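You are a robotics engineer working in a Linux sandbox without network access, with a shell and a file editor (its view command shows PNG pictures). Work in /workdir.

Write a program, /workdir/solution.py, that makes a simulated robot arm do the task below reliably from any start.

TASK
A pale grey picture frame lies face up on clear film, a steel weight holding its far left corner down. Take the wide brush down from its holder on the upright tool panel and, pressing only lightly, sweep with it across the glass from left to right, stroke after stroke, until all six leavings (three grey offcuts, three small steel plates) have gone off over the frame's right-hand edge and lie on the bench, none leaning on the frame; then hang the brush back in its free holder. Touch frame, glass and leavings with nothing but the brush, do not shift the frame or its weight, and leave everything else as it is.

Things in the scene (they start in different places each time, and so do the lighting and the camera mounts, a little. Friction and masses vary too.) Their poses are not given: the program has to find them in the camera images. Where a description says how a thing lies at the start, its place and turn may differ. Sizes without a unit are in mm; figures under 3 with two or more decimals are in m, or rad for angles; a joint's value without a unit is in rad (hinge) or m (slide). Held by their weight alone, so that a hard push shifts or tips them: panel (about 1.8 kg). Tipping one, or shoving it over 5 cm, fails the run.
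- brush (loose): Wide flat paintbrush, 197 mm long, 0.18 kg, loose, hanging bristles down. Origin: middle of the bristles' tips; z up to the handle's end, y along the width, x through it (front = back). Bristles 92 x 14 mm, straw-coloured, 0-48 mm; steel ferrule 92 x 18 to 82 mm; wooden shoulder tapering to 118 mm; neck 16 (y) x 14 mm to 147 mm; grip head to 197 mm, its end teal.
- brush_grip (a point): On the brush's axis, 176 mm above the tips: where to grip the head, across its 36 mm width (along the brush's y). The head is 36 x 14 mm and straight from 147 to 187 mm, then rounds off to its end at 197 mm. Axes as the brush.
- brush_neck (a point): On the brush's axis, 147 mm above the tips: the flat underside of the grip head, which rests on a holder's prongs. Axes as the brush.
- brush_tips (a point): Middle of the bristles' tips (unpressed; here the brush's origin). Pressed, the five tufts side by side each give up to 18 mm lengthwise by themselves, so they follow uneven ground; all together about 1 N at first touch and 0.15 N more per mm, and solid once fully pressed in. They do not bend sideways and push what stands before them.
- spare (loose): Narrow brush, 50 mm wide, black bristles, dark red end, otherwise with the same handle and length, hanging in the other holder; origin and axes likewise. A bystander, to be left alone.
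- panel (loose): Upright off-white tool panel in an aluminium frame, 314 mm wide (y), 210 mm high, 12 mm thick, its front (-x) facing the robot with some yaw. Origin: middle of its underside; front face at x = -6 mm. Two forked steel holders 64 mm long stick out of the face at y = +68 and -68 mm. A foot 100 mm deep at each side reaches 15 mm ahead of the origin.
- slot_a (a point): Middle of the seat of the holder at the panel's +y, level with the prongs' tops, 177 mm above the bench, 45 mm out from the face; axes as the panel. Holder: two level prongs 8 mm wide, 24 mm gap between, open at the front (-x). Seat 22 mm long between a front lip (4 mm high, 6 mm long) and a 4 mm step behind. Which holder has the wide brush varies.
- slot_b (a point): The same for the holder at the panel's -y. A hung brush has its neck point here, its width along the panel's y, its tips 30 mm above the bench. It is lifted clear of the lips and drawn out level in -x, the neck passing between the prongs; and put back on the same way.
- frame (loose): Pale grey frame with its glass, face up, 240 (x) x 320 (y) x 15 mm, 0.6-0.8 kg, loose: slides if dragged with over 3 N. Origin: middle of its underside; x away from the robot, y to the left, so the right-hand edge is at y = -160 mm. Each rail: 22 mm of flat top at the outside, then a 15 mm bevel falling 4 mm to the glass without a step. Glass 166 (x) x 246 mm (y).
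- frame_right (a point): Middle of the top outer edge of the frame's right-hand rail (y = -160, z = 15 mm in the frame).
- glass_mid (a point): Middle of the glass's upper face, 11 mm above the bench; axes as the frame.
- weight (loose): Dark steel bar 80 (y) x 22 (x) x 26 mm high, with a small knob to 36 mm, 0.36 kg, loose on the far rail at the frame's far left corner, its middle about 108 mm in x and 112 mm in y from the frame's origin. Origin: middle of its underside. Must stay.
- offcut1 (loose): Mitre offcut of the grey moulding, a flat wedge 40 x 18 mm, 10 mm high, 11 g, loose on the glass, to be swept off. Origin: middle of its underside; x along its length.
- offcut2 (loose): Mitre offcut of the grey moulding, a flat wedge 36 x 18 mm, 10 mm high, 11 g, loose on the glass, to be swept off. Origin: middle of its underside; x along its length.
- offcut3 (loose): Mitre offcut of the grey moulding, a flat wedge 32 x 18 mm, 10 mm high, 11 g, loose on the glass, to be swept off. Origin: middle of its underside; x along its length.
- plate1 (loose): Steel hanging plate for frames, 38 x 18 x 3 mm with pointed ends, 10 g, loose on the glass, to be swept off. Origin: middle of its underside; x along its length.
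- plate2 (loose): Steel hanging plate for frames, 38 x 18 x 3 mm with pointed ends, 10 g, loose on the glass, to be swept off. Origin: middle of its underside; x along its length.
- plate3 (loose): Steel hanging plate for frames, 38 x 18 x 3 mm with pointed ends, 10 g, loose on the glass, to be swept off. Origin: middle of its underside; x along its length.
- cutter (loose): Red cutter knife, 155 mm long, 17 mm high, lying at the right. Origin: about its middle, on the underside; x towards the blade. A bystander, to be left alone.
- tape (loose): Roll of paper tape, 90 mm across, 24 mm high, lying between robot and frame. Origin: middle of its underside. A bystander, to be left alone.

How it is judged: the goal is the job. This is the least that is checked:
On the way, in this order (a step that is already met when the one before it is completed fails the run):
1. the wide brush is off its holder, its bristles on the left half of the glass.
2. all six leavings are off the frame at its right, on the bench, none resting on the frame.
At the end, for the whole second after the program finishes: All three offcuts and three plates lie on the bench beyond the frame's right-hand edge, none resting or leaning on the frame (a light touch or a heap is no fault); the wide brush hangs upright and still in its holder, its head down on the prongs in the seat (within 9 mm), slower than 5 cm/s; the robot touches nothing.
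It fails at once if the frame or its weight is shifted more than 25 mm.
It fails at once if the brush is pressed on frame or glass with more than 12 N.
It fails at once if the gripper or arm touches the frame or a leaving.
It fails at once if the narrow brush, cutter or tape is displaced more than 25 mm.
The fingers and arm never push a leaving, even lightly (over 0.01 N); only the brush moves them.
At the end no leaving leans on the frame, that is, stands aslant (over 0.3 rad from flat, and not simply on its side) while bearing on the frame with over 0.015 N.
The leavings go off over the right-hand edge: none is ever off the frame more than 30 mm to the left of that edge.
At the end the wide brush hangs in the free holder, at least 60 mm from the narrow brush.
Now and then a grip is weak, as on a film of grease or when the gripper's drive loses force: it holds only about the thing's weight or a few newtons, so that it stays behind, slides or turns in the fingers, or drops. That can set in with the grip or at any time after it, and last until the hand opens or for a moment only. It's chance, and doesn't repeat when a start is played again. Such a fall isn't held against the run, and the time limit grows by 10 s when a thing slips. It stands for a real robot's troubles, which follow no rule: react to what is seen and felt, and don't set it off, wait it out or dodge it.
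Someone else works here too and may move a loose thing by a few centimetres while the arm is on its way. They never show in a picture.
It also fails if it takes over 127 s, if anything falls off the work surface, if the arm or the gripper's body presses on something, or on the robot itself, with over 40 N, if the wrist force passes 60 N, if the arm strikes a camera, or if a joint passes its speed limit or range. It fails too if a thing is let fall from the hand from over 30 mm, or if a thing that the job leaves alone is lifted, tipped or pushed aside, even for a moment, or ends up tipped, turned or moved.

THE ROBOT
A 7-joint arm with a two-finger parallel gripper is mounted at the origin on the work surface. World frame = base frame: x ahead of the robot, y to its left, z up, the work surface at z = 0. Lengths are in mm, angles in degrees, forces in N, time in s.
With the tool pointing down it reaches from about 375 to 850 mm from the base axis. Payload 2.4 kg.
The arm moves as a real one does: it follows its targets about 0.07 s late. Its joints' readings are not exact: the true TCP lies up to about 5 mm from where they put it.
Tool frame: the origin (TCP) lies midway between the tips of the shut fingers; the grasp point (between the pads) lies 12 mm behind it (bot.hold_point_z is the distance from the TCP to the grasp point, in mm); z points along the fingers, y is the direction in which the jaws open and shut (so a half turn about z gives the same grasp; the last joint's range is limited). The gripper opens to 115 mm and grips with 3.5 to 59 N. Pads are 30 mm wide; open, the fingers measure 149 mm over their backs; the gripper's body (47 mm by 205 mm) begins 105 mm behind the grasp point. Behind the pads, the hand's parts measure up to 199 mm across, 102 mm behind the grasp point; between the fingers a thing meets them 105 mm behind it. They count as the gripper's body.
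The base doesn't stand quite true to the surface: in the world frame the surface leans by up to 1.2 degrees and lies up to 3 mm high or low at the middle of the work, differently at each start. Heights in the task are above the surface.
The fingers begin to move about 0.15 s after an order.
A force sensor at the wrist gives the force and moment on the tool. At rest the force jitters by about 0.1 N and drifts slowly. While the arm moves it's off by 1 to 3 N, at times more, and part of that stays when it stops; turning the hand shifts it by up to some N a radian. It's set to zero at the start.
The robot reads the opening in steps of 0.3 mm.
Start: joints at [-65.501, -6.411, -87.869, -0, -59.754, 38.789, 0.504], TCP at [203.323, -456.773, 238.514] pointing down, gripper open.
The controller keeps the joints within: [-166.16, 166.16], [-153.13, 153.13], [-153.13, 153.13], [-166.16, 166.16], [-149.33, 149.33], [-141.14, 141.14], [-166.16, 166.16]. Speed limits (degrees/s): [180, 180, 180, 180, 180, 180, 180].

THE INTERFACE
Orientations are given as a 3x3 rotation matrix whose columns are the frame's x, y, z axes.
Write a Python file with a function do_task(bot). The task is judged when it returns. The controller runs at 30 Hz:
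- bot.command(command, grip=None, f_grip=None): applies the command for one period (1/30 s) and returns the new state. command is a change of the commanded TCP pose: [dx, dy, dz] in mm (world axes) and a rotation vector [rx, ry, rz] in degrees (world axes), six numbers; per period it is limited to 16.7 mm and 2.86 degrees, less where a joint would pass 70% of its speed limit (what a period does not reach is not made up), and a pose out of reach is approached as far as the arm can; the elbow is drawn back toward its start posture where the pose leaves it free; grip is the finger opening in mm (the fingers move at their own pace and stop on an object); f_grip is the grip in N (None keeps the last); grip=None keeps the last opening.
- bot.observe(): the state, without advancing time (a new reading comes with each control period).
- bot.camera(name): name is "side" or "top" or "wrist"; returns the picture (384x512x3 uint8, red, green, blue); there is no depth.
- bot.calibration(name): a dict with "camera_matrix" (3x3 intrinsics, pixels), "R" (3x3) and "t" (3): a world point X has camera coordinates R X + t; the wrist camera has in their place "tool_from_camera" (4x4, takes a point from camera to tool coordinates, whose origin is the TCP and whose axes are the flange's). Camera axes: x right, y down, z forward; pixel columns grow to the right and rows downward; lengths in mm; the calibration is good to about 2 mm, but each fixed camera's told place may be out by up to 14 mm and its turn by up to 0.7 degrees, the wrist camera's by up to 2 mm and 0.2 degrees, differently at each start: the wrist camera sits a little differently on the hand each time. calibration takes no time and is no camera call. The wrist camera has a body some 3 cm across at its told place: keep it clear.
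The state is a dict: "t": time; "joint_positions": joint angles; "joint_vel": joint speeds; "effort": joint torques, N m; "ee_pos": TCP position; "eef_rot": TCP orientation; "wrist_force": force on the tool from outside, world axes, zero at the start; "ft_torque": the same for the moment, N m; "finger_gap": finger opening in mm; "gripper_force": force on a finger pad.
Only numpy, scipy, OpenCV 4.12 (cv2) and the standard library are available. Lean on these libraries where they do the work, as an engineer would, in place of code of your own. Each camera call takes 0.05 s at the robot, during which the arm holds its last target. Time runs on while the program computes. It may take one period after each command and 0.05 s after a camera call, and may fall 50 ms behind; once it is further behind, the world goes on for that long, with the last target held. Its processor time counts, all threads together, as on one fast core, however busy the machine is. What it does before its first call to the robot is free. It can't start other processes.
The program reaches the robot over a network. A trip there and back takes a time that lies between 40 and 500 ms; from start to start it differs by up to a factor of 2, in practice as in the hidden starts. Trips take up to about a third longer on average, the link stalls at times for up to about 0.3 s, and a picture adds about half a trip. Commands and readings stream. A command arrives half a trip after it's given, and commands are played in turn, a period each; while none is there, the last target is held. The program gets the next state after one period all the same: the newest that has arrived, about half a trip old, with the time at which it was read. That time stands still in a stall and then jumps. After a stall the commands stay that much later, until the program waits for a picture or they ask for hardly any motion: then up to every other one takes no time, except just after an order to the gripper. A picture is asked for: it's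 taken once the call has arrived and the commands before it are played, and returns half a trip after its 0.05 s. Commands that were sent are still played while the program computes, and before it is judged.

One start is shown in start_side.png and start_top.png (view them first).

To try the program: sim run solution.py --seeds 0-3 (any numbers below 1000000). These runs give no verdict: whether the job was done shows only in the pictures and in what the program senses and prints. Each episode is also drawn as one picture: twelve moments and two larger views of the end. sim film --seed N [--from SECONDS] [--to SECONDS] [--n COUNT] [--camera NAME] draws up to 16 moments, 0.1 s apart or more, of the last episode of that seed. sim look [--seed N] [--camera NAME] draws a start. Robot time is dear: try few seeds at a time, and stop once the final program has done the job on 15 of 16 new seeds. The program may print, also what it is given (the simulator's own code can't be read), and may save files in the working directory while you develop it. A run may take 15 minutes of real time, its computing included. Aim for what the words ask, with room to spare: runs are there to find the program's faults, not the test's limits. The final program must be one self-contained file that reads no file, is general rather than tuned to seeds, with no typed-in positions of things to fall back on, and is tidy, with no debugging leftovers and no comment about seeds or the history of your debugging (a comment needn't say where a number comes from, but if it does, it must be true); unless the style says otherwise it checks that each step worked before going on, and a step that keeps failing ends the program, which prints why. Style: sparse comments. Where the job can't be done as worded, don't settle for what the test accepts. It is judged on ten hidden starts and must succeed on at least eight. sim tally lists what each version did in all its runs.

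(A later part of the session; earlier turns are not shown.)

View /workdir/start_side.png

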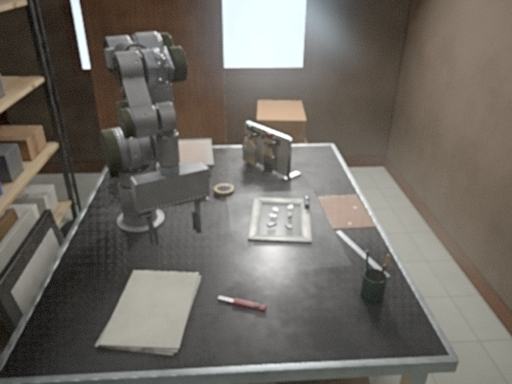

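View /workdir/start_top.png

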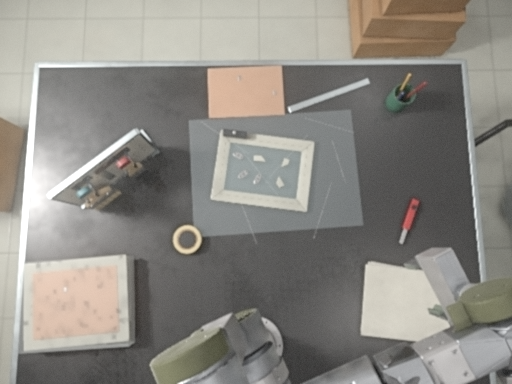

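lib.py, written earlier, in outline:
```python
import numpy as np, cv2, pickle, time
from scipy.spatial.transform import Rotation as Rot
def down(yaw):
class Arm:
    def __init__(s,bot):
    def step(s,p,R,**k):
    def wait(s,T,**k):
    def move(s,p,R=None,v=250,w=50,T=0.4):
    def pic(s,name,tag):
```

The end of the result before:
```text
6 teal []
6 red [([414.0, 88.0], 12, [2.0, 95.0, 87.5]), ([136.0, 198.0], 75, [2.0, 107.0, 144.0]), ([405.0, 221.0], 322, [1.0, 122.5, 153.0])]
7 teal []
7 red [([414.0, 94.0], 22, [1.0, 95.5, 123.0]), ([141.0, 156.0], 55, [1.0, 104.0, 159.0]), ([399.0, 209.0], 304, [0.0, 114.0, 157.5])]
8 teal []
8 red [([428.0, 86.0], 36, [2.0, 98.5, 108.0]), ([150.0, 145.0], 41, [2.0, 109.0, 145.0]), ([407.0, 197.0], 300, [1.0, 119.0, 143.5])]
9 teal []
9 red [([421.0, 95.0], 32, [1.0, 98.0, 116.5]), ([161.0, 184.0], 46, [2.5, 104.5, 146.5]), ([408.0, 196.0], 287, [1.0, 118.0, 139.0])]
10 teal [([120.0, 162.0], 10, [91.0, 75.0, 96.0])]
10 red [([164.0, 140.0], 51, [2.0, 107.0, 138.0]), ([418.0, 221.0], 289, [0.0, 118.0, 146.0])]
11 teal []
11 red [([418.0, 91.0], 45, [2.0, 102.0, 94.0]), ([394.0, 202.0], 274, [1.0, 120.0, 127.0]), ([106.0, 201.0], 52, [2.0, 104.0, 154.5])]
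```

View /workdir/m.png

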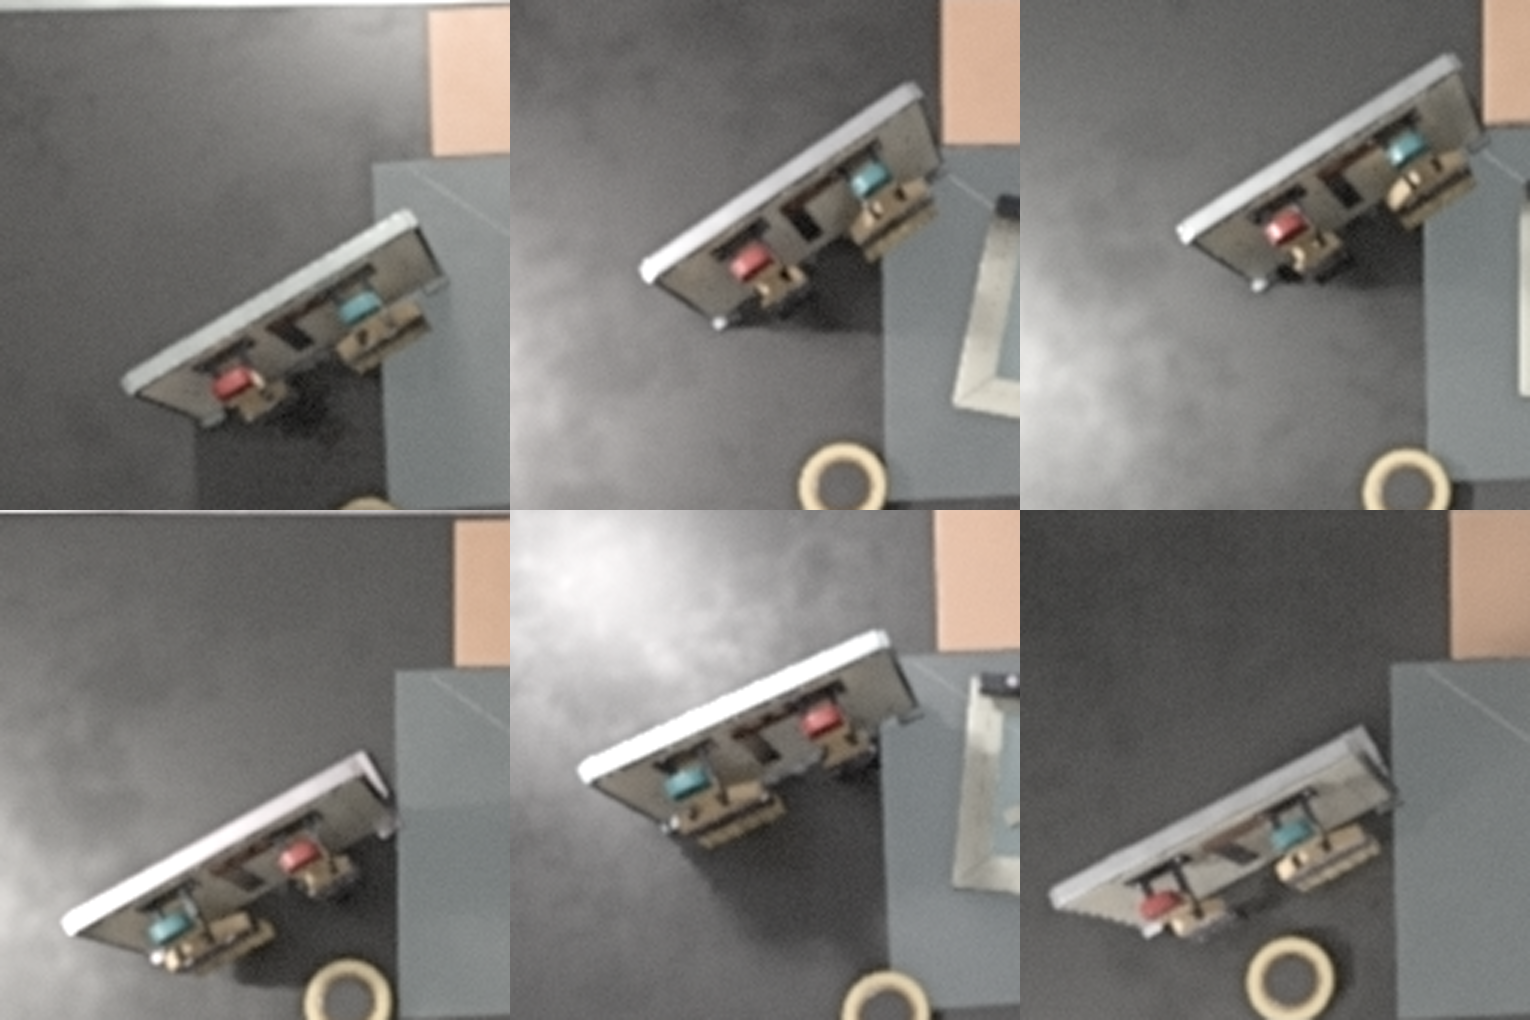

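```bash
cd /workdir; cat > coarse.py <<'E'
def blobs(mask,amin):
    n,l,st,c=cv2.connectedComponentsWithStats(mask.astype('u1'))
    return [c[i] for i in range(1,n) if st[i,4]>=amin]
def coarse(im,c):
    f=cv2.GaussianBlur(im.astype('f4'),(0,0),.8); r,g,b=f[...,0],f[...,1],f[...,2]
    T=[back(c,u,222) for u in blobs((np.minimum(g,b)-r>.16*g)&(b>.85*g)&(g>50),12)]
    Rd=[back(c,u,222) for u in blobs((r-np.maximum(g,b)>.3*r)&(r>60)&(b>.85*g),12)]
    t,r_=min(((a,b_) for a in T for b_ in Rd),key=lambda ab:abs(np.linalg.norm(ab[0]-ab[1])-136))
    d=(t-r_); d*=np.sign(d[1]); return t,r_,np.arctan2(-d[0],d[1])
E
cat lib.py coarse.py > e1.py; cat >> e1.py <<'E'
def do_task(bot):
    a=Arm(bot); im=a.pic('top','top'); a.pic('side','side')
    t,r,yaw=coarse(im,bot.calibration('top')); print(t,r,np.degrees(yaw))
    a.move([560,-60,300],down(0)); a.wait(.3);a.pic('wrist','f0')
    a.move([600,-60,230],down(np.pi/2),w=70); a.wait(.3);a.pic('wrist','f+90')
    a.move([600,-60,300],down(0),w=70); 
    a.move([600,-60,230],down(-np.pi/2),w=70); a.wait(.3);a.pic('wrist','f-90');a.pic('top','top2')
    a.move([600,-60,330],down(0),w=70); 
    ex=np.array([np.cos(yaw),np.sin(yaw),0]); m=(t+r)/2
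    a.move(m-60*ex+[0,0,100],down(yaw)); a.wait(.3,grip=70);a.pic('wrist','p0')
    a.move(t-60*ex+[0,0,50]); a.wait(.3);a.pic('wrist','p1')
    a.move(t+[0,0,45]); a.wait(.3);a.pic('wrist','p2')
    a.move(t-80*ex+[0,0,50]); a.move(t-80*ex+[0,0,-20]); a.wait(.3);a.pic('wrist','p3')
    a.move(t-160*ex+[0,0,20]); a.wait(.3);a.pic('wrist','p4')
    for v in (5,10,20):
        a.wait(1); p=a.p.copy()
        for i in range(60): a.step(p-[0,0,v*i/30],a.R)
        a.wait(1); a.move(p)
    pickle.dump((a.pics,a.log),open(f'd/e1_{int(t[0])}.pk','wb'))
E
sim run e1.py --seeds 1,4; ls d
```

```text
seed 1: ran (43.13 s)
  peaks (forces smoothed over 0.04 s; joint_speed as a share of its limit): {'wrist_N': 6.45, 'joint_speed': 0.39}
  printed:
    top 0.68 err [ 0.06 -0.02  0.06] [-0. -0.  0.] q [-65.51  -6.09 -87.87   0.08 -59.91  38.78   0.5 ] F [ 0.16  0.21 -0.08]
    side 1.46 err [ 0.05 -0.02  0.06] [-0. -0.  0.] q [-65.51  -6.09 -87.87   0.08 -59.91  38.78   0.5 ] F [0.07 0.18 0.01]
    [514.27 199.64 222.  ] [446.55 315.78 222.  ] 30.246831676825195
    f0 6.15 err [ 0.32 -1.97  3.14] [-0.07 -0.47 -0.01] q [ -5.84   3.31 -71.97  -0.03 -56.66  47.58  -5.84] F [2.08 6.15 0.12]
    f+90 9.4 err [ 0.37 -1.85  3.16] [ 0.47 -0.09  0.01] q [ -5.84   9.89 -72.98   0.48 -52.66  44.42 -95.79] F [-4.85 10.49  0.14]
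    f-90 14.64 err [ 0.19 -1.84  3.14] [-0.47  0.07 -0.01] q [ -5.09   9.92 -72.99  -0.48 -52.59  44.53  84.86] F [-2.18 -0.76  0.19]
    top2 15.52 err [ 0.28 -1.84  3.05] [-0.47  0.06 -0.01] q [ -5.09   9.93 -73.    -0.48 -52.58  44.51  84.86] F [-2.04 -0.81  0.07]
    p0 20.95 err [-0.11 -1.6   3.32] [ 0.23 -0.45  0.01] q [ 28.33  -8.75 -80.28  -0.02 -62.31  45.65  -1.93] F [0.77 8.6  0.06]
    p1 22.63 err [-0.06 -2.4   2.4 ] [ 0.09 -0.39 -0.01] q [ 20.42  -8.19 -85.48  -0.05 -61.01  41.3   -9.83] F [0.68 8.62 0.24]
    p2 24.23 err [ 0.85 -1.59  3.32] [ 0.21 -0.53  0.  ] q [ 21.49   1.05 -77.72  -0.   -56.84  43.82  -8.76] F [0.78 8.84 0.13]
    p3 26.38 err [-0.03 -1.81  2.78] [ 0.18 -0.41 -0.  ] q [ 19.99 -11.14 -95.66   0.03 -60.58  34.46 -10.25] F [0.76 8.89 0.14]
    p4 28.11 err [ 0.46 -1.89  3.37] [ 0.19 -0.51 -0.01] q [  17.89  -24.04 -100.71    0.03  -67.8    34.99  -12.34] F [0.87 8.88 0.23]
seed 4: ran (42.46 s)
  peaks (forces smoothed over 0.04 s; joint_speed as a share of its limit): {'wrist_N': 4.79, 'joint_speed': 0.39}
  printed:
    top 0.65 err [ 0.01 -0.03  0.06] [-0. -0. -0.] q [-65.51  -6.09 -87.87  -0.   -59.91  38.78   0.5 ] F [-0.01  0.07  0.11]
    side 1.48 err [ 0.01 -0.03  0.06] [-0. -0. -0.] q [-65.51  -6.09 -87.87  -0.   -59.91  38.78   0.5 ] F [-0.09  0.04  0.01]
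    [414.43 368.8  222.  ] [482.24 253.24 222.  ] 30.403973154971123
    f0 5.95 err [ 0.85 -1.76  3.14] [-0.01 -0.47 -0.  ] q [ -5.87   3.41 -71.88   0.04 -56.63  47.62  -5.86] F [ 4.24 -1.77  0.01]
    f+90 9.07 err [ 0.91 -1.54  3.26] [ 0.48 -0.02  0.01] q [ -5.8   10.05 -72.81   0.48 -52.63  44.54 -95.76] F [ 7.79  3.05 -0.01]
    f-90 14.18 err [ 0.71 -1.54  3.16] [-0.47  0.    0.  ] q [ -5.06   9.92 -73.    -0.47 -52.56  44.48  84.88] F [-0.48  1.79  0.15]
    top2 15.02 err [ 0.78 -1.56  3.04] [-0.47 -0.    0.  ] q [ -5.06   9.93 -73.01  -0.47 -52.56  44.46  84.88] F [-0.67  1.7   0.12]
    p0 20.67 err [ 0.67 -1.63  2.98] [ 0.24 -0.39  0.  ] q [ 35.64  -8.51 -80.12  -0.04 -62.27  45.67   5.22] F [ 6.39 -0.73  0.11]
    p1 22.28 err [ 0.77 -0.82  2.96] [ 0.25 -0.44  0.08] q [ 43.52  -7.59 -84.92  -0.13 -60.73  41.46  13.01] F [ 6.56 -0.68  0.19]
    p2 23.78 err [ 1.07 -2.26  2.9 ] [ 0.2  -0.4  -0.05] q [ 41.98   1.56 -77.27  -0.13 -56.72  44.02  11.6 ] F [ 6.24 -0.87  0.03]
    p3 25.9 err [ 0.47 -1.68  2.62] [ 0.23 -0.37  0.01] q [ 43.99 -10.53 -95.17  -0.1  -60.32  34.61  13.56] F [ 6.38 -0.87  0.17]
    p4 27.52 err [ 0.5  -1.04  3.16] [ 0.29 -0.4   0.05] q [  46.75  -23.26 -100.21   -0.1   -67.44   35.13   16.28] F [ 6.24 -0.81  0.32]
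seed 1 drawn, picture: /workdir/pics/film_3_1.png
seed 4 drawn, picture: /workdir/pics/film_3_4.png
2 run
e1_414.pk
e1_514.pk
```

```bash
cd /workdir; cat > show.py <<'E'
import sys,pickle,cv2,numpy as np
def show(files,tags=None,cols=3,out='m.png',sc=1):
    ims=[]
    for f in files:
        for p in pickle.load(open(f,'rb'))[0]:
            if (tags and p[0] in tags) or (not tags and p[1]=='wrist'):
                im=cv2.resize(p[2][...,::-1].copy(),None,fx=sc,fy=sc,interpolation=cv2.INTER_CUBIC); cv2.putText(im,p[0],(5,15),0,.5,(0,255,255)); ims.append(im)
    grid(ims,cols,out)
def grid(ims,cols,out='m.png'):
    ims=list(ims)
    while len(ims)%cols: ims.append(ims[0]*0)
    cv2.imwrite(out,np.vstack([np.hstack(ims[i:i+cols]) for i in range(0,len(ims),cols)]))
E
python3 -c "
from show import *
show(['d/e1_514.pk']);show(['d/e1_414.pk'],out='m2.png')
np.set_printoptions(precision=2,suppress=True)
L=pickle.load(open('d/e1_514.pk','rb'))[1]
for p,s in L[-420::3]: print(round(s['t'],2),round(p[2],1),s['ee_pos'],s['wrist_force'])
"
```

View /workdir/m.png

View /workdir/m2.png

```text
26.8 240.6 [445.34 157.61 205.06] [0.7  8.73 0.17]
26.99 242.0 [431.94 149.15 213.81] [1.79 9.83 0.18]
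27.09 242.0 [416.91 139.94 226.06] [-5.6   5.38  1.74]
27.19 242.0 [417.05 139.7  227.33] [ 7.27 12.73 -0.94]
27.25 242.0 [400.85 131.31 227.72] [-2.45  7.53 -3.17]
27.39 242.0 [384.65 120.72 245.62] [-0.18  8.57  1.77]
27.5 242.0 [379.56 118.07 247.74] [0.23 8.38 1.21]
28.15 242.0 [376.46 117.15 245.38] [0.92 9.02 0.2 ]
28.25 242.0 [376.47 117.15 245.31] [0.85 8.84 0.21]
28.29 242.0 [376.41 117.13 245.16] [0.99 8.7  0.21]
28.39 242.0 [376.43 117.13 245.11] [1.   8.78 0.23]
28.56 242.0 [376.41 117.11 245.08] [0.94 8.72 0.18]
28.66 242.0 [376.39 117.11 245.05] [0.98 8.8  0.1 ]
28.76 242.0 [376.18 117.05 245.  ] [0.87 8.83 0.11]
28.8 242.0 [376.19 117.06 245.  ] [0.85 8.84 0.18]
28.86 242.0 [376.17 117.05 245.  ] [0.88 8.8  0.21]
29.06 242.0 [376.18 117.04 244.99] [0.85 8.85 0.07]
29.14 242.0 [376.18 117.05 244.99] [0.88 8.83 0.12]
29.26 241.5 [376.18 117.05 244.99] [0.88 8.79 0.11]
29.33 241.0 [376.13 117.04 244.97] [0.96 8.74 0.15]
29.43 240.5 [375.96 116.97 244.92] [0.85 8.83 0.2 ]
29.56 240.0 [375.97 116.99 244.91] [1.06 8.9  0.16]
29.65 239.5 [375.97 116.98 244.92] [0.89 8.86 0.11]
29.73 239.0 [375.8  116.92 244.66] [0.92 9.02 0.28]
29.83 238.5 [375.23 116.74 243.82] [0.79 8.84 0.08]
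29.91 238.0 [375.07 116.69 243.39] [0.75 8.67 0.22]
30.03 237.5 [375.39 116.8  242.67] [0.8  8.85 0.17]
30.15 237.0 [375.46 116.82 242.03] [0.65 8.8  0.32]
30.25 236.5 [375.57 116.85 241.66] [0.76 8.94 0.33]
30.35 236.0 [375.49 116.82 241.05] [0.91 8.81 0.21]
30.44 235.5 [375.46 116.82 240.58] [1.03 8.93 0.3 ]
30.56 235.0 [375.48 116.83 239.96] [0.83 8.93 0.21]
30.66 234.5 [375.9  116.95 239.52] [0.85 8.91 0.23]
30.76 234.0 [376.01 116.99 239.02] [0.76 8.88 0.11]
30.81 233.5 [376.06 117.   238.77] [0.78 8.76 0.35]
30.91 233.0 [376.13 117.03 238.44] [0.98 8.84 0.29]
31.04 232.5 [376.19 117.05 237.76] [0.75 8.79 0.17]
31.16 232.2 [376.22 117.07 237.16] [0.78 8.8  0.08]
31.25 232.2 [376.22 117.07 236.68] [0.86 8.94 0.27]
31.33 232.2 [376.24 117.07 236.26] [0.76 8.84 0.09]
31.43 232.2 [376.2  117.17 235.75] [0.76 8.74 0.54]
31.48 232.2 [376.18 117.26 235.52] [0.83 8.93 0.26]
31.57 232.2 [376.18 117.24 235.01] [0.83 8.7  0.13]
31.76 232.2 [376.17 117.25 234.88] [0.81 8.88 0.4 ]
31.86 232.2 [376.12 117.23 234.82] [0.53 8.76 0.26]
31.93 232.2 [376.17 117.23 234.88] [0.75 8.79 0.28]
32.06 232.2 [376.16 117.22 234.85] [0.72 8.75 0.2 ]
32.16 232.3 [376.13 117.22 234.84] [0.59 8.73 0.19]
32.26 234.3 [376.2  117.25 235.07] [0.52 8.82 0.26]
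32.33 237.7 [376.17 117.24 235.13] [0.66 8.74 0.28]
32.45 240.8 [376.21 117.24 235.17] [0.64 8.82 0.25]
32.56 242.0 [376.33 117.29 235.16] [0.69 8.81 0.23]
32.65 242.0 [376.34 117.3  235.19] [0.77 8.79 0.06]
32.75 242.0 [376.95 117.51 237.79] [0.37 8.63 0.14]
32.81 242.0 [377.75 117.73 241.15] [1.08 9.06 0.75]
32.91 242.0 [377.69 117.69 244.72] [0.75 8.92 0.93]
33.04 242.0 [376.98 117.49 245.32] [0.63 8.83 0.13]
33.12 242.0 [376.63 117.38 245.3 ] [0.52 8.75 0.17]
33.23 242.0 [376.49 117.34 245.27] [0.69 8.68 0.39]
33.36 242.0 [376.38 117.3  245.39] [0.59 8.8  0.27]
33.45 242.0 [376.5  117.34 245.6 ] [0.86 8.78 0.27]
33.55 242.0 [376.46 117.32 245.59] [0.7  8.9  0.17]
33.65 241.3 [376.46 117.31 245.61] [0.66 8.79 0.25]
33.75 240.3 [376.42 117.32 245.6 ] [0.65 8.8  0.05]
33.85 239.3 [376.42 117.32 245.61] [0.84 8.7  0.22]
33.92 238.3 [376.41 117.3  245.4 ] [0.7  8.8  0.15]
34.05 237.3 [376.26 117.25 245.21] [0.76 8.6  0.2 ]
34.12 236.3 [376.23 117.25 245.17] [0.77 8.65 0.11]
34.23 235.3 [376.26 117.26 245.2 ] [0.71 8.72 0.19]
34.33 234.3 [376.06 117.18 244.47] [0.56 8.47 0.55]
34.44 233.3 [375.43 117.   241.97] [0.62 8.75 0.05]
34.56 232.3 [375.24 116.94 240.32] [0.91 8.77 0.4 ]
34.66 231.3 [375.24 116.92 238.92] [0.87 8.76 0.25]
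34.76 230.3 [375.69 117.08 237.83] [0.64 8.45 0.21]
34.77 229.3 [375.72 117.09 237.64] [0.75 8.62 0.22]
34.88 228.3 [375.87 117.14 236.54] [0.95 8.55 0.13]
35.02 227.3 [376.01 117.19 234.95] [0.66 8.44 0.31]
35.15 226.3 [376.07 117.2  233.65] [0.86 8.62 0.31]
35.17 225.3 [376.09 117.21 233.39] [0.82 8.63 0.31]
35.26 224.3 [376.1  117.21 232.53] [0.77 8.7  0.21]
35.44 223.3 [376.12 117.21 230.64] [0.83 8.88 0.44]
35.54 222.3 [376.11 117.22 229.61] [0.89 8.74 0.26]
35.65 222.3 [376.12 117.22 228.5 ] [0.72 8.62 0.28]
35.75 222.3 [376.12 117.23 227.48] [0.8  8.73 0.35]
35.84 222.3 [376.1  117.22 226.65] [0.71 8.91 0.22]
35.94 222.3 [376.24 117.25 225.96] [0.69 8.84 0.56]
36.02 222.3 [376.16 117.25 225.26] [0.64 8.78 0.1 ]
36.14 222.3 [376.22 117.25 225.31] [0.76 8.83 0.54]
36.26 222.3 [376.21 117.02 225.29] [0.73 8.8  0.38]
36.36 222.3 [376.23 117.03 225.33] [0.67 8.76 0.37]
36.39 222.3 [376.22 117.03 225.3 ] [0.78 8.65 0.36]
36.49 222.3 [376.25 117.04 225.33] [0.74 8.78 0.38]
36.6 224.8 [376.17 117.13 225.29] [0.6  8.76 0.31]
36.76 231.0 [376.15 117.22 225.3 ] [0.67 8.74 0.25]
36.84 237.8 [376.18 117.22 225.33] [0.72 8.78 0.34]
36.94 241.7 [376.15 117.23 225.31] [0.61 8.81 0.37]
37.03 242.0 [376.17 117.23 225.32] [0.79 8.7  0.35]
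37.13 242.0 [376.2  117.34 225.91] [ 0.39  8.66 -1.19]
37.25 242.0 [377.74 117.73 235.3 ] [0.64 9.01 0.75]
37.36 242.0 [377.94 117.77 243.55] [0.62 9.12 1.  ]
37.43 242.0 [377.89 117.73 246.19] [0.88 8.93 1.25]
37.48 242.0 [377.61 117.67 246.23] [1.24 8.92 0.58]
37.66 242.0 [376.97 117.49 246.12] [0.97 8.9  0.48]
37.7 242.0 [376.72 117.4  245.87] [0.61 8.78 0.14]
37.8 242.0 [376.92 117.46 246.09] [0.93 8.9  0.54]
37.96 242.0 [376.36 117.28 245.82] [0.67 8.82 0.45]
38.02 241.3 [376.32 117.28 245.59] [0.7  8.76 0.31]
38.15 239.3 [376.3  117.27 245.38] [0.89 8.95 0.34]
38.26 237.3 [376.25 117.25 245.23] [0.89 8.81 0.21]
38.36 235.3 [376.25 117.25 245.21] [0.93 8.82 0.39]
38.42 233.3 [376.24 117.25 245.19] [0.95 8.79 0.22]
38.49 231.3 [376.24 117.25 245.21] [0.91 8.82 0.24]
38.58 229.3 [376.07 117.15 244.72] [1.14 8.87 0.61]
38.73 227.3 [375.1  116.87 240.63] [0.71 8.84 0.6 ]
38.83 225.3 [374.87 116.79 238.04] [1.   8.72 0.23]
38.92 223.3 [375.27 116.94 235.89] [0.77 8.84 0.05]
38.92 221.3 [375.27 116.94 235.89] [0.77 8.84 0.05]
38.92 219.3 [375.27 116.94 235.89] [0.77 8.84 0.05]
39.23 217.3 [375.89 117.12 229.77] [0.75 9.08 0.33]
39.35 215.3 [375.65 117.06 228.79] [0.53 8.85 0.1 ]
39.46 213.3 [376.63 117.35 228.45] [0.99 9.25 0.66]
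39.56 211.3 [375.92 117.16 225.79] [0.49 8.56 0.28]
39.6 209.3 [375.89 117.14 224.92] [0.76 8.73 0.23]
39.76 207.3 [376.2  117.23 222.27] [0.76 8.98 0.66]
39.85 205.3 [376.21 117.24 220.57] [0.53 8.83 0.26]
39.96 203.3 [376.24 117.25 218.47] [0.76 8.55 0.21]
40.04 202.7 [376.23 117.26 216.82] [0.86 8.39 0.06]
40.16 202.7 [376.25 117.26 214.51] [0.72 9.1  0.46]
40.25 202.7 [376.24 117.26 212.68] [0.89 9.12 0.62]
40.35 202.7 [376.26 117.27 210.71] [0.71 8.62 0.47]
40.46 202.7 [376.27 117.27 208.59] [0.8  8.68 0.41]
40.5 202.7 [376.28 117.27 207.78] [0.81 8.79 0.28]
40.6 202.7 [376.2  117.27 205.88] [ 1.05  8.85 -0.08]
40.75 202.7 [376.31 117.27 205.84] [1.01 8.89 0.57]
40.84 202.7 [376.01 117.21 205.54] [0.75 8.93 0.11]
40.96 202.7 [376.14 117.23 205.69] [0.89 8.89 0.46]
41.04 204.9 [376.07 117.2  205.64] [0.85 8.89 0.4 ]
41.14 215.4 [376.1  117.22 205.67] [0.81 8.84 0.44]
41.2 229.3 [376.06 117.21 205.61] [0.91 8.81 0.31]
41.28 239.7 [376.17 117.23 205.72] [1.   8.86 0.55]
```

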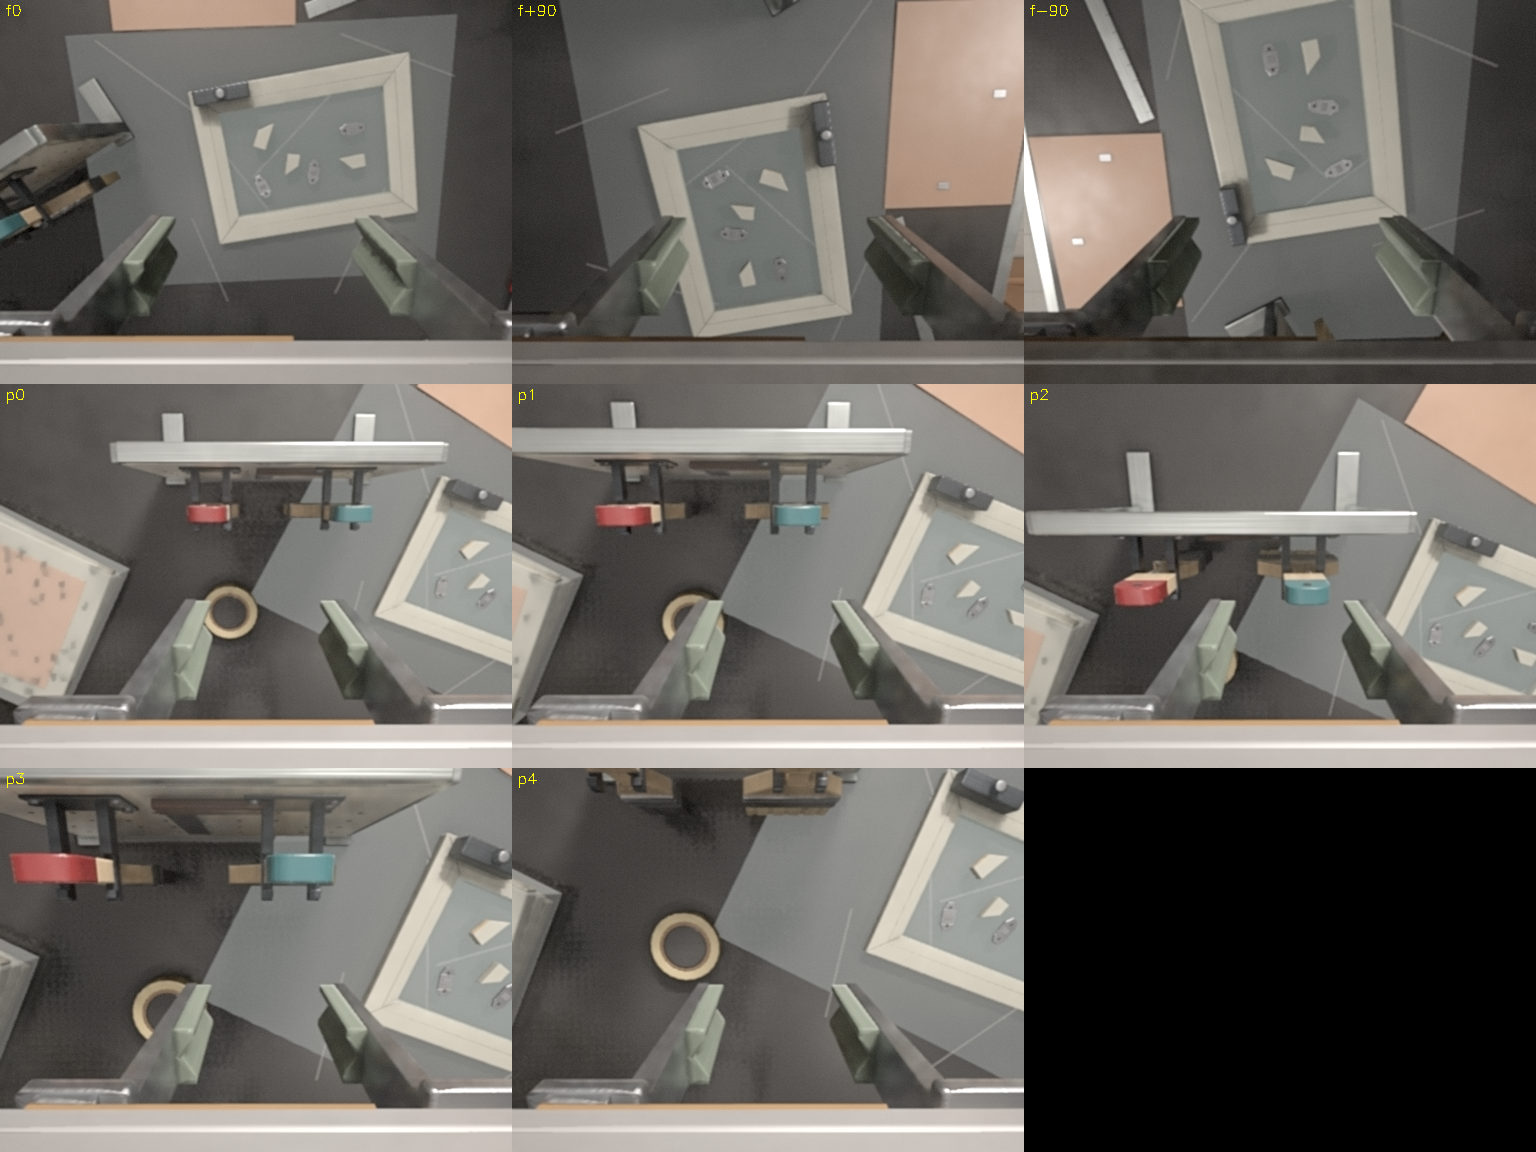

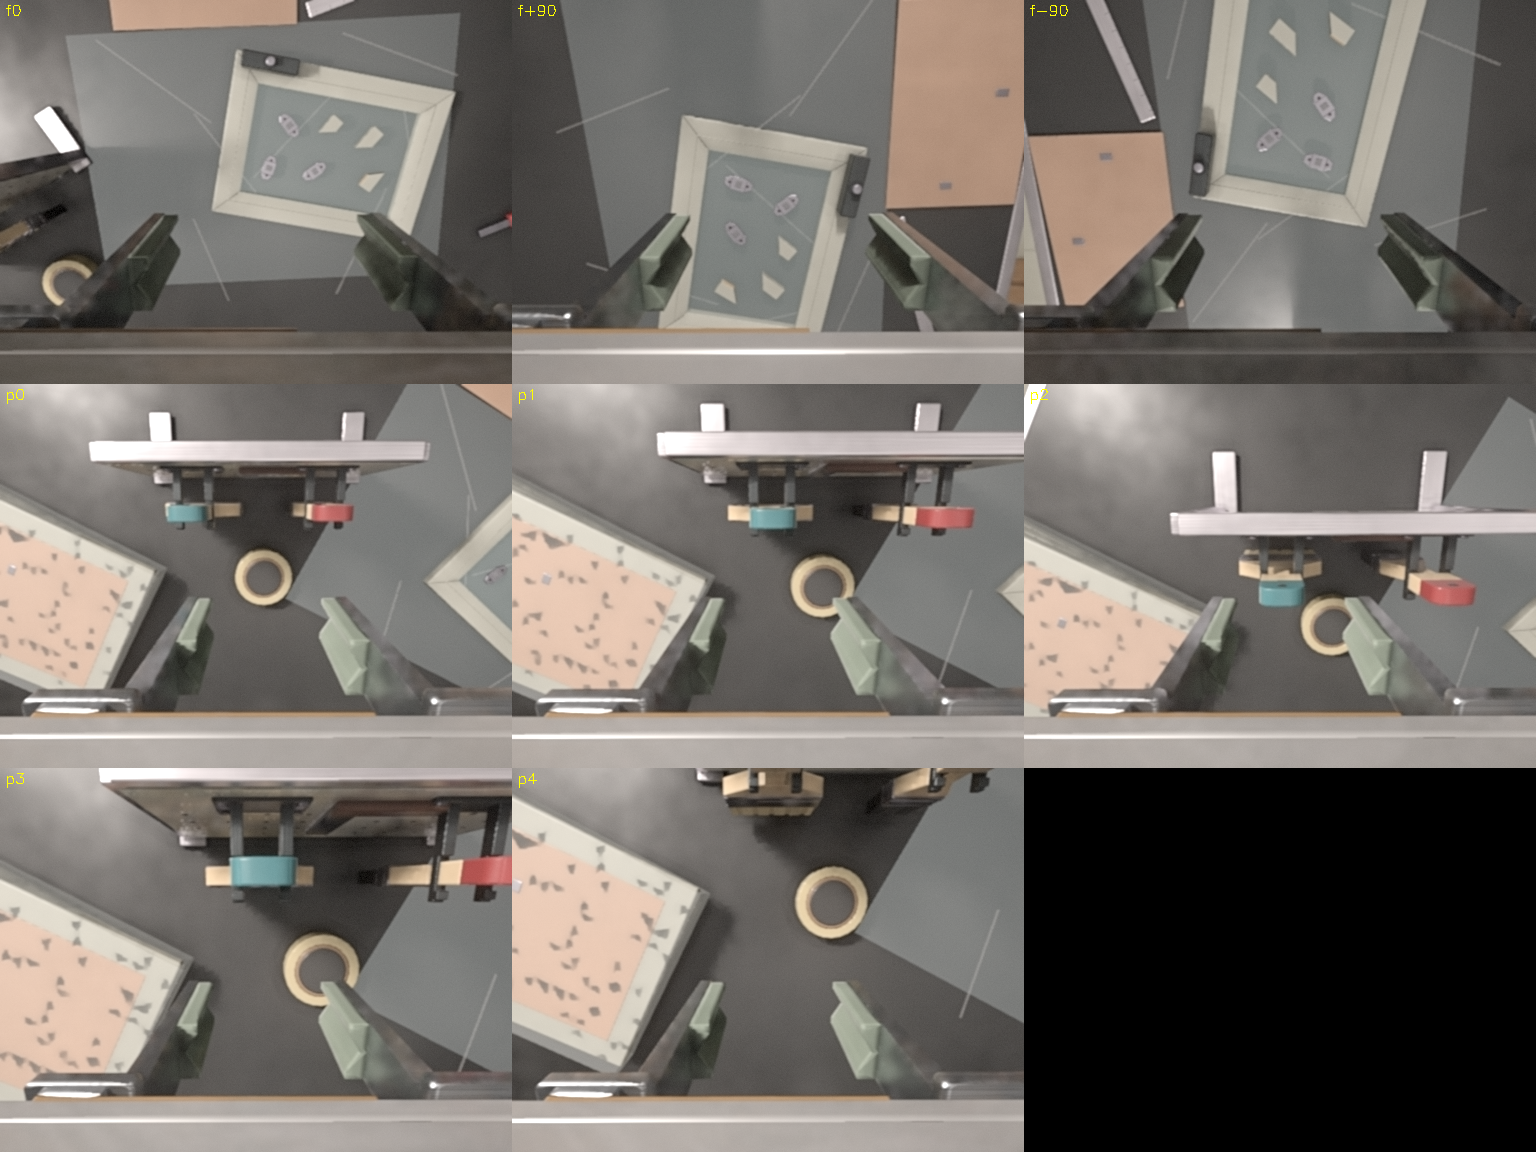

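```bash
cd /workdir; cat > t1.py <<'E'
from lib import *
from show import grid
from scipy.optimize import least_squares
from scipy.ndimage import map_coordinates
def pose(p,R):
    T=np.eye(4);T[:3,:3]=R;T[:3,3]=p;return T
def rz(a): return Rot.from_rotvec([0,0,a]).as_matrix()
def app(T,P): return P@T[:3,:3].T+T[:3,3]
class V:
    def __init__(s,p):
        s.tag,n,s.im,c,st=p; s.K=c['camera_matrix']
        s.T=pose(st['ee_pos'],st['eef_rot'])@c['tool_from_camera'] if n=='wrist' else np.linalg.inv(pose(c['t'],c['R']))
        s.Ti=np.linalg.inv(s.T); s.g=cv2.GaussianBlur(s.im.astype('f4').mean(2),(0,0),.7)
    def proj(s,P,k=0,f=0):
        Q=app(s.Ti,P); x=Q[...,:2]/Q[...,2:]; x=x*(1+k*(x**2).sum(-1,keepdims=True))*(1+f)
        return x*s.K[0,0]+s.K[:2,2]
def rect(hx,hy,z,sg,n=24):
    P=[];N=[]
    for u in np.linspace(-.9,.9,n):
        for s in(1,-1):
            P+=[[s*hx,u*hy,z],[u*hx,s*hy,z]];N+=[[s*sg,0,0],[0,s*sg,0]]
    return np.array(P),np.array(N,float)
def upd(T,x): return T@pose(x[:3],Rot.from_rotvec(x[3:6]/100).as_matrix())
def fit(vs,T,P,N,free=(0,1,2,3,4,5),rs=(12,6,3,3),ex=(0,0)):
    x=np.zeros(8);x[6:]=ex;free=list(free)
    for r in rs:
        obs=[]
        for v in vs:
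            Tt=upd(T,x);u=v.proj(app(Tt,P),*x[6:]);t=v.proj(app(Tt,P+np.cross(N,[0,0,1])),*x[6:])-u
            n=np.c_[-t[:,1],t[:,0]];n/=np.linalg.norm(n,axis=1)[:,None];n*=np.sign(((v.proj(app(Tt,P+N),*x[6:])-u)*n).sum(1))[:,None]
            d=np.arange(-r-1,r+1.01,.25);S=u[:,None]+d[None,:,None]*n[:,None]
            pr=map_coordinates(v.g,[S[...,1],S[...,0]],order=3,mode='nearest');g=-(pr[:,8:]-pr[:,:-8]);i=g.argmax(1)
            ok=(g.max(1)>10)&(u[:,0]>3)&(u[:,0]<508)&(u[:,1]>3)&(u[:,1]<325)&(i>0)&(i<g.shape[1]-1)
            obs.append((v,ok,(u+d[4:-4][i][:,None]*n)[ok],n[ok]))
        def res(y):
            z=x.copy();z[free]=y
            return np.concatenate([((v.proj(app(upd(T,z),P[ok]),*z[6:])-q)*n).sum(1) for v,ok,q,n in obs])
        o=least_squares(res,x[free],loss='cauchy',f_scale=max(.4,r/8));x[free]=o.x
    return upd(T,x),x[6:],np.median(abs(o.fun)),len(o.fun),obs
def desc(T): return f"{T[:3,3]} ypr {Rot.from_matrix(T[:3,:3]).as_euler('ZYX',degrees=True)}"
def coarse_frame(v):
    xs=np.arange(300,900,5.);ys=np.arange(-400,350,5.);G=np.stack(np.meshgrid(xs,ys,[15.],indexing='ij'),-1)[:,:,0]
    u=v.proj(G).astype('f4');I=cv2.remap(v.g,u[...,0],u[...,1],cv2.INTER_LINEAR);best=(-1,)
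    a=np.arange(-42,43)*5.;X,Y=np.meshgrid(a,a,indexing='ij')
    for yaw in np.radians(np.arange(-24,25,2)):
        x=abs(X*np.cos(yaw)+Y*np.sin(yaw));y=abs(-X*np.sin(yaw)+Y*np.cos(yaw));d=np.maximum(x-120,y-160)
        ring=(d<0)&(d>-37);o=(d>-55)&(d<18)&~ring
        s=cv2.filter2D(I,-1,(ring/ring.sum()-o/o.sum()).astype('f4'));i=np.unravel_index(s.argmax(),s.shape)
        if s[i]>best[0]:best=(s[i],pose([xs[i[0]],ys[i[1]],0],rz(yaw)))
    return best[1]
if __name__=='__main__':
  for f in('d/e1_514.pk','d/e1_414.pk'):
    vs={p[0]:V(p) for p in pickle.load(open(f,'rb'))[0]}
    print('top',desc(coarse_frame(vs['top'])));T=coarse_frame(vs['f0']);print('wr',desc(T))
    P1,N1=rect(120,160,15,1);P2,N2=rect(83,123,11,-1);P=np.r_[P1,P2];N=np.r_[N1,N2]
    for t in('f0','f+90','f-90'):
        for fr in(range(6),range(7)):
            r=fit([vs[t]],T,P,N,fr);print(t,desc(r[0]),r[1]*100,r[2:4])
    for fr in(range(6),range(7),range(8)):
        r=fit([vs[t] for t in('f0','f+90','f-90')],T,P,N,fr);print('all',desc(r[0]),r[1]*100,r[2:4])
    exec(open('coarse.py').read());pk=pickle.load(open(f,'rb'))[0][0];t,rr,yaw=coarse(pk[2],pk[3])
    T=pose((t+rr)/2*[1,1,0]+rz(yaw)@[51,0,0],rz(yaw));P,N=rect(8,157,210,1,12)
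    for tg in('p0','p1','p2'):
        r=fit([vs[tg]],T,P,N,(0,1,5) if tg!='p0' else (0,1,2,5),rs=(25,12,6,3,3));T=r[0];print(tg,desc(T),r[1]*100,r[2:4])
    for fr in((0,1,2,5),(0,1,2,5,6),(0,1,2,5,6,7)):
        r=fit([vs[t] for t in('p0','p1','p2')],T,P,N,fr);print('all',desc(r[0]),r[1]*100,r[2:4])
E
python3 t1.py; python3 -c "
from show import *
show(['d/e1_514.pk','d/e1_414.pk'],['p0','p3'],2,sc=2)"
```

View /workdir/m.png

```text
top [ 565. -120.    0.] ypr [10.  0.  0.]
wr [ 575. -135.    0.] ypr [10.  0.  0.]
f0 [ 573.77 -136.39    1.68] ypr [9.66 0.83 0.75] [0. 0.] (np.float64(0.3040876621698757), 182)
f0 [ 571.65 -136.05   -6.19] ypr [9.41 2.23 2.11] [8.53 0.  ] (np.float64(0.2830233127123449), 183)
f+90 [ 575.18 -139.93    2.14] ypr [ 9.75 -0.5   1.13] [0. 0.] (np.float64(0.4221300589523678), 165)
f+90 [ 576.34 -141.54   -8.08] ypr [9.79 0.42 0.89] [18.07  0.  ] (np.float64(0.2719748957477204), 164)
f-90 [ 579.28 -135.12   -1.6 ] ypr [9.79 0.71 2.36] [0. 0.] (np.float64(0.27234909518463724), 145)
f-90 [ 578.73 -132.51  -13.11] ypr [ 9.54 -0.31  4.89] [11.68  0.  ] (np.float64(0.2632531986225376), 143)
all [ 576.64 -137.44    3.3 ] ypr [ 8.6  -3.63  2.85] [0. 0.] (np.float64(0.7388739858678828), 401)
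all [ 577.3  -138.25    7.68] ypr [9.8  0.86 1.7 ] [-8.19  0.  ] (np.float64(0.7596936011130998), 461)
all [ 576.96 -136.37   13.12] ypr [ 9.77  0.43 -0.67] [ 1.19 -3.63] (np.float64(0.5480192578055487), 486)
p0 [536.32 273.81 -10.13] ypr [30.57  0.    0.  ] [0. 0.] (np.float64(0.22031535231771548), 47)
p1 [538.94 270.45 -10.13] ypr [30.08  0.    0.  ] [0. 0.] (np.float64(0.2417572245931827), 36)
p2 [534.05 275.18 -10.13] ypr [30.85  0.    0.  ] [0. 0.] (np.float64(1.1322410066594066), 46)
all [537.32 272.    -5.09] ypr [30.17  0.    0.  ] [0. 0.] (np.float64(0.3998096126108197), 122)
all [537.08 271.89  -6.77] ypr [30.24  0.    0.  ] [1.6 0. ] (np.float64(0.4884327518915058), 122)
all [539.44 273.76   5.53] ypr [30.42  0.    0.  ] [ 3.11 -5.25] (np.float64(0.3759434293234742), 117)
top [ 565. -160.    0.] ypr [-10.   0.   0.]
wr [ 575. -165.    0.] ypr [-10.   0.   0.]
f0 [ 574.72 -166.29    2.64] ypr [-10.     0.05  -0.38] [0. 0.] (np.float64(0.26839065466298884), 154)
f0 [ 568.78 -163.41  -25.59] ypr [-11.02   7.66   4.74] [35.29  0.  ] (np.float64(0.5155057957256981), 175)
f+90 [ 577.56 -165.97   -1.29] ypr [-9.95 -0.04  1.78] [0. 0.] (np.float64(0.2990045666547668), 147)
f+90 [ 577.85 -167.21   -9.63] ypr [-9.91 -0.49  4.19] [25.24  0.  ] (np.float64(0.24761385663274638), 147)
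f-90 [ 577.27 -164.55    1.52] ypr [-10.45  -0.84   2.29] [0. 0.] (np.float64(0.29239564000512774), 127)
f-90 [ 577.08 -160.92  -16.58] ypr [-10.75  -1.67   8.78] [26.46  0.  ] (np.float64(0.20834360646277034), 124)
all [ 576.88 -164.99    2.26] ypr [-10.24   0.02   3.18] [0. 0.] (np.float64(0.50856999665483), 429)
all [ 577.02 -165.07    3.22] ypr [-10.17   0.08   2.64] [-3.05  0.  ] (np.float64(0.4873788892483139), 427)
all [ 577.22 -165.07    5.7 ] ypr [-10.1    0.4    2.16] [ 3.24 -2.2 ] (np.float64(0.42639734195349344), 428)
p0 [495.34 343.23  -8.6 ] ypr [30.52  0.    0.  ] [0. 0.] (np.float64(0.036579281582909406), 47)
p1 [495.79 342.26  -8.6 ] ypr [30.57  0.    0.  ] [0. 0.] (np.float64(0.22623693734312145), 34)
p2 [492.91 341.46  -8.6 ] ypr [30.63  0.    0.  ] [0. 0.] (np.float64(0.2546874880601242), 34)
all [495.39 343.04  -8.81] ypr [30.56  0.    0.  ] [0. 0.] (np.float64(0.2625249068105234), 99)
all [495.17 343.04  -9.68] ypr [30.5  0.   0. ] [0.89 0.  ] (np.float64(0.24875583676228566), 101)
all [494.37 342.57 -13.76] ypr [30.51  0.    0.  ] [0.71 1.51] (np.float64(0.2337332772108211), 101)
```

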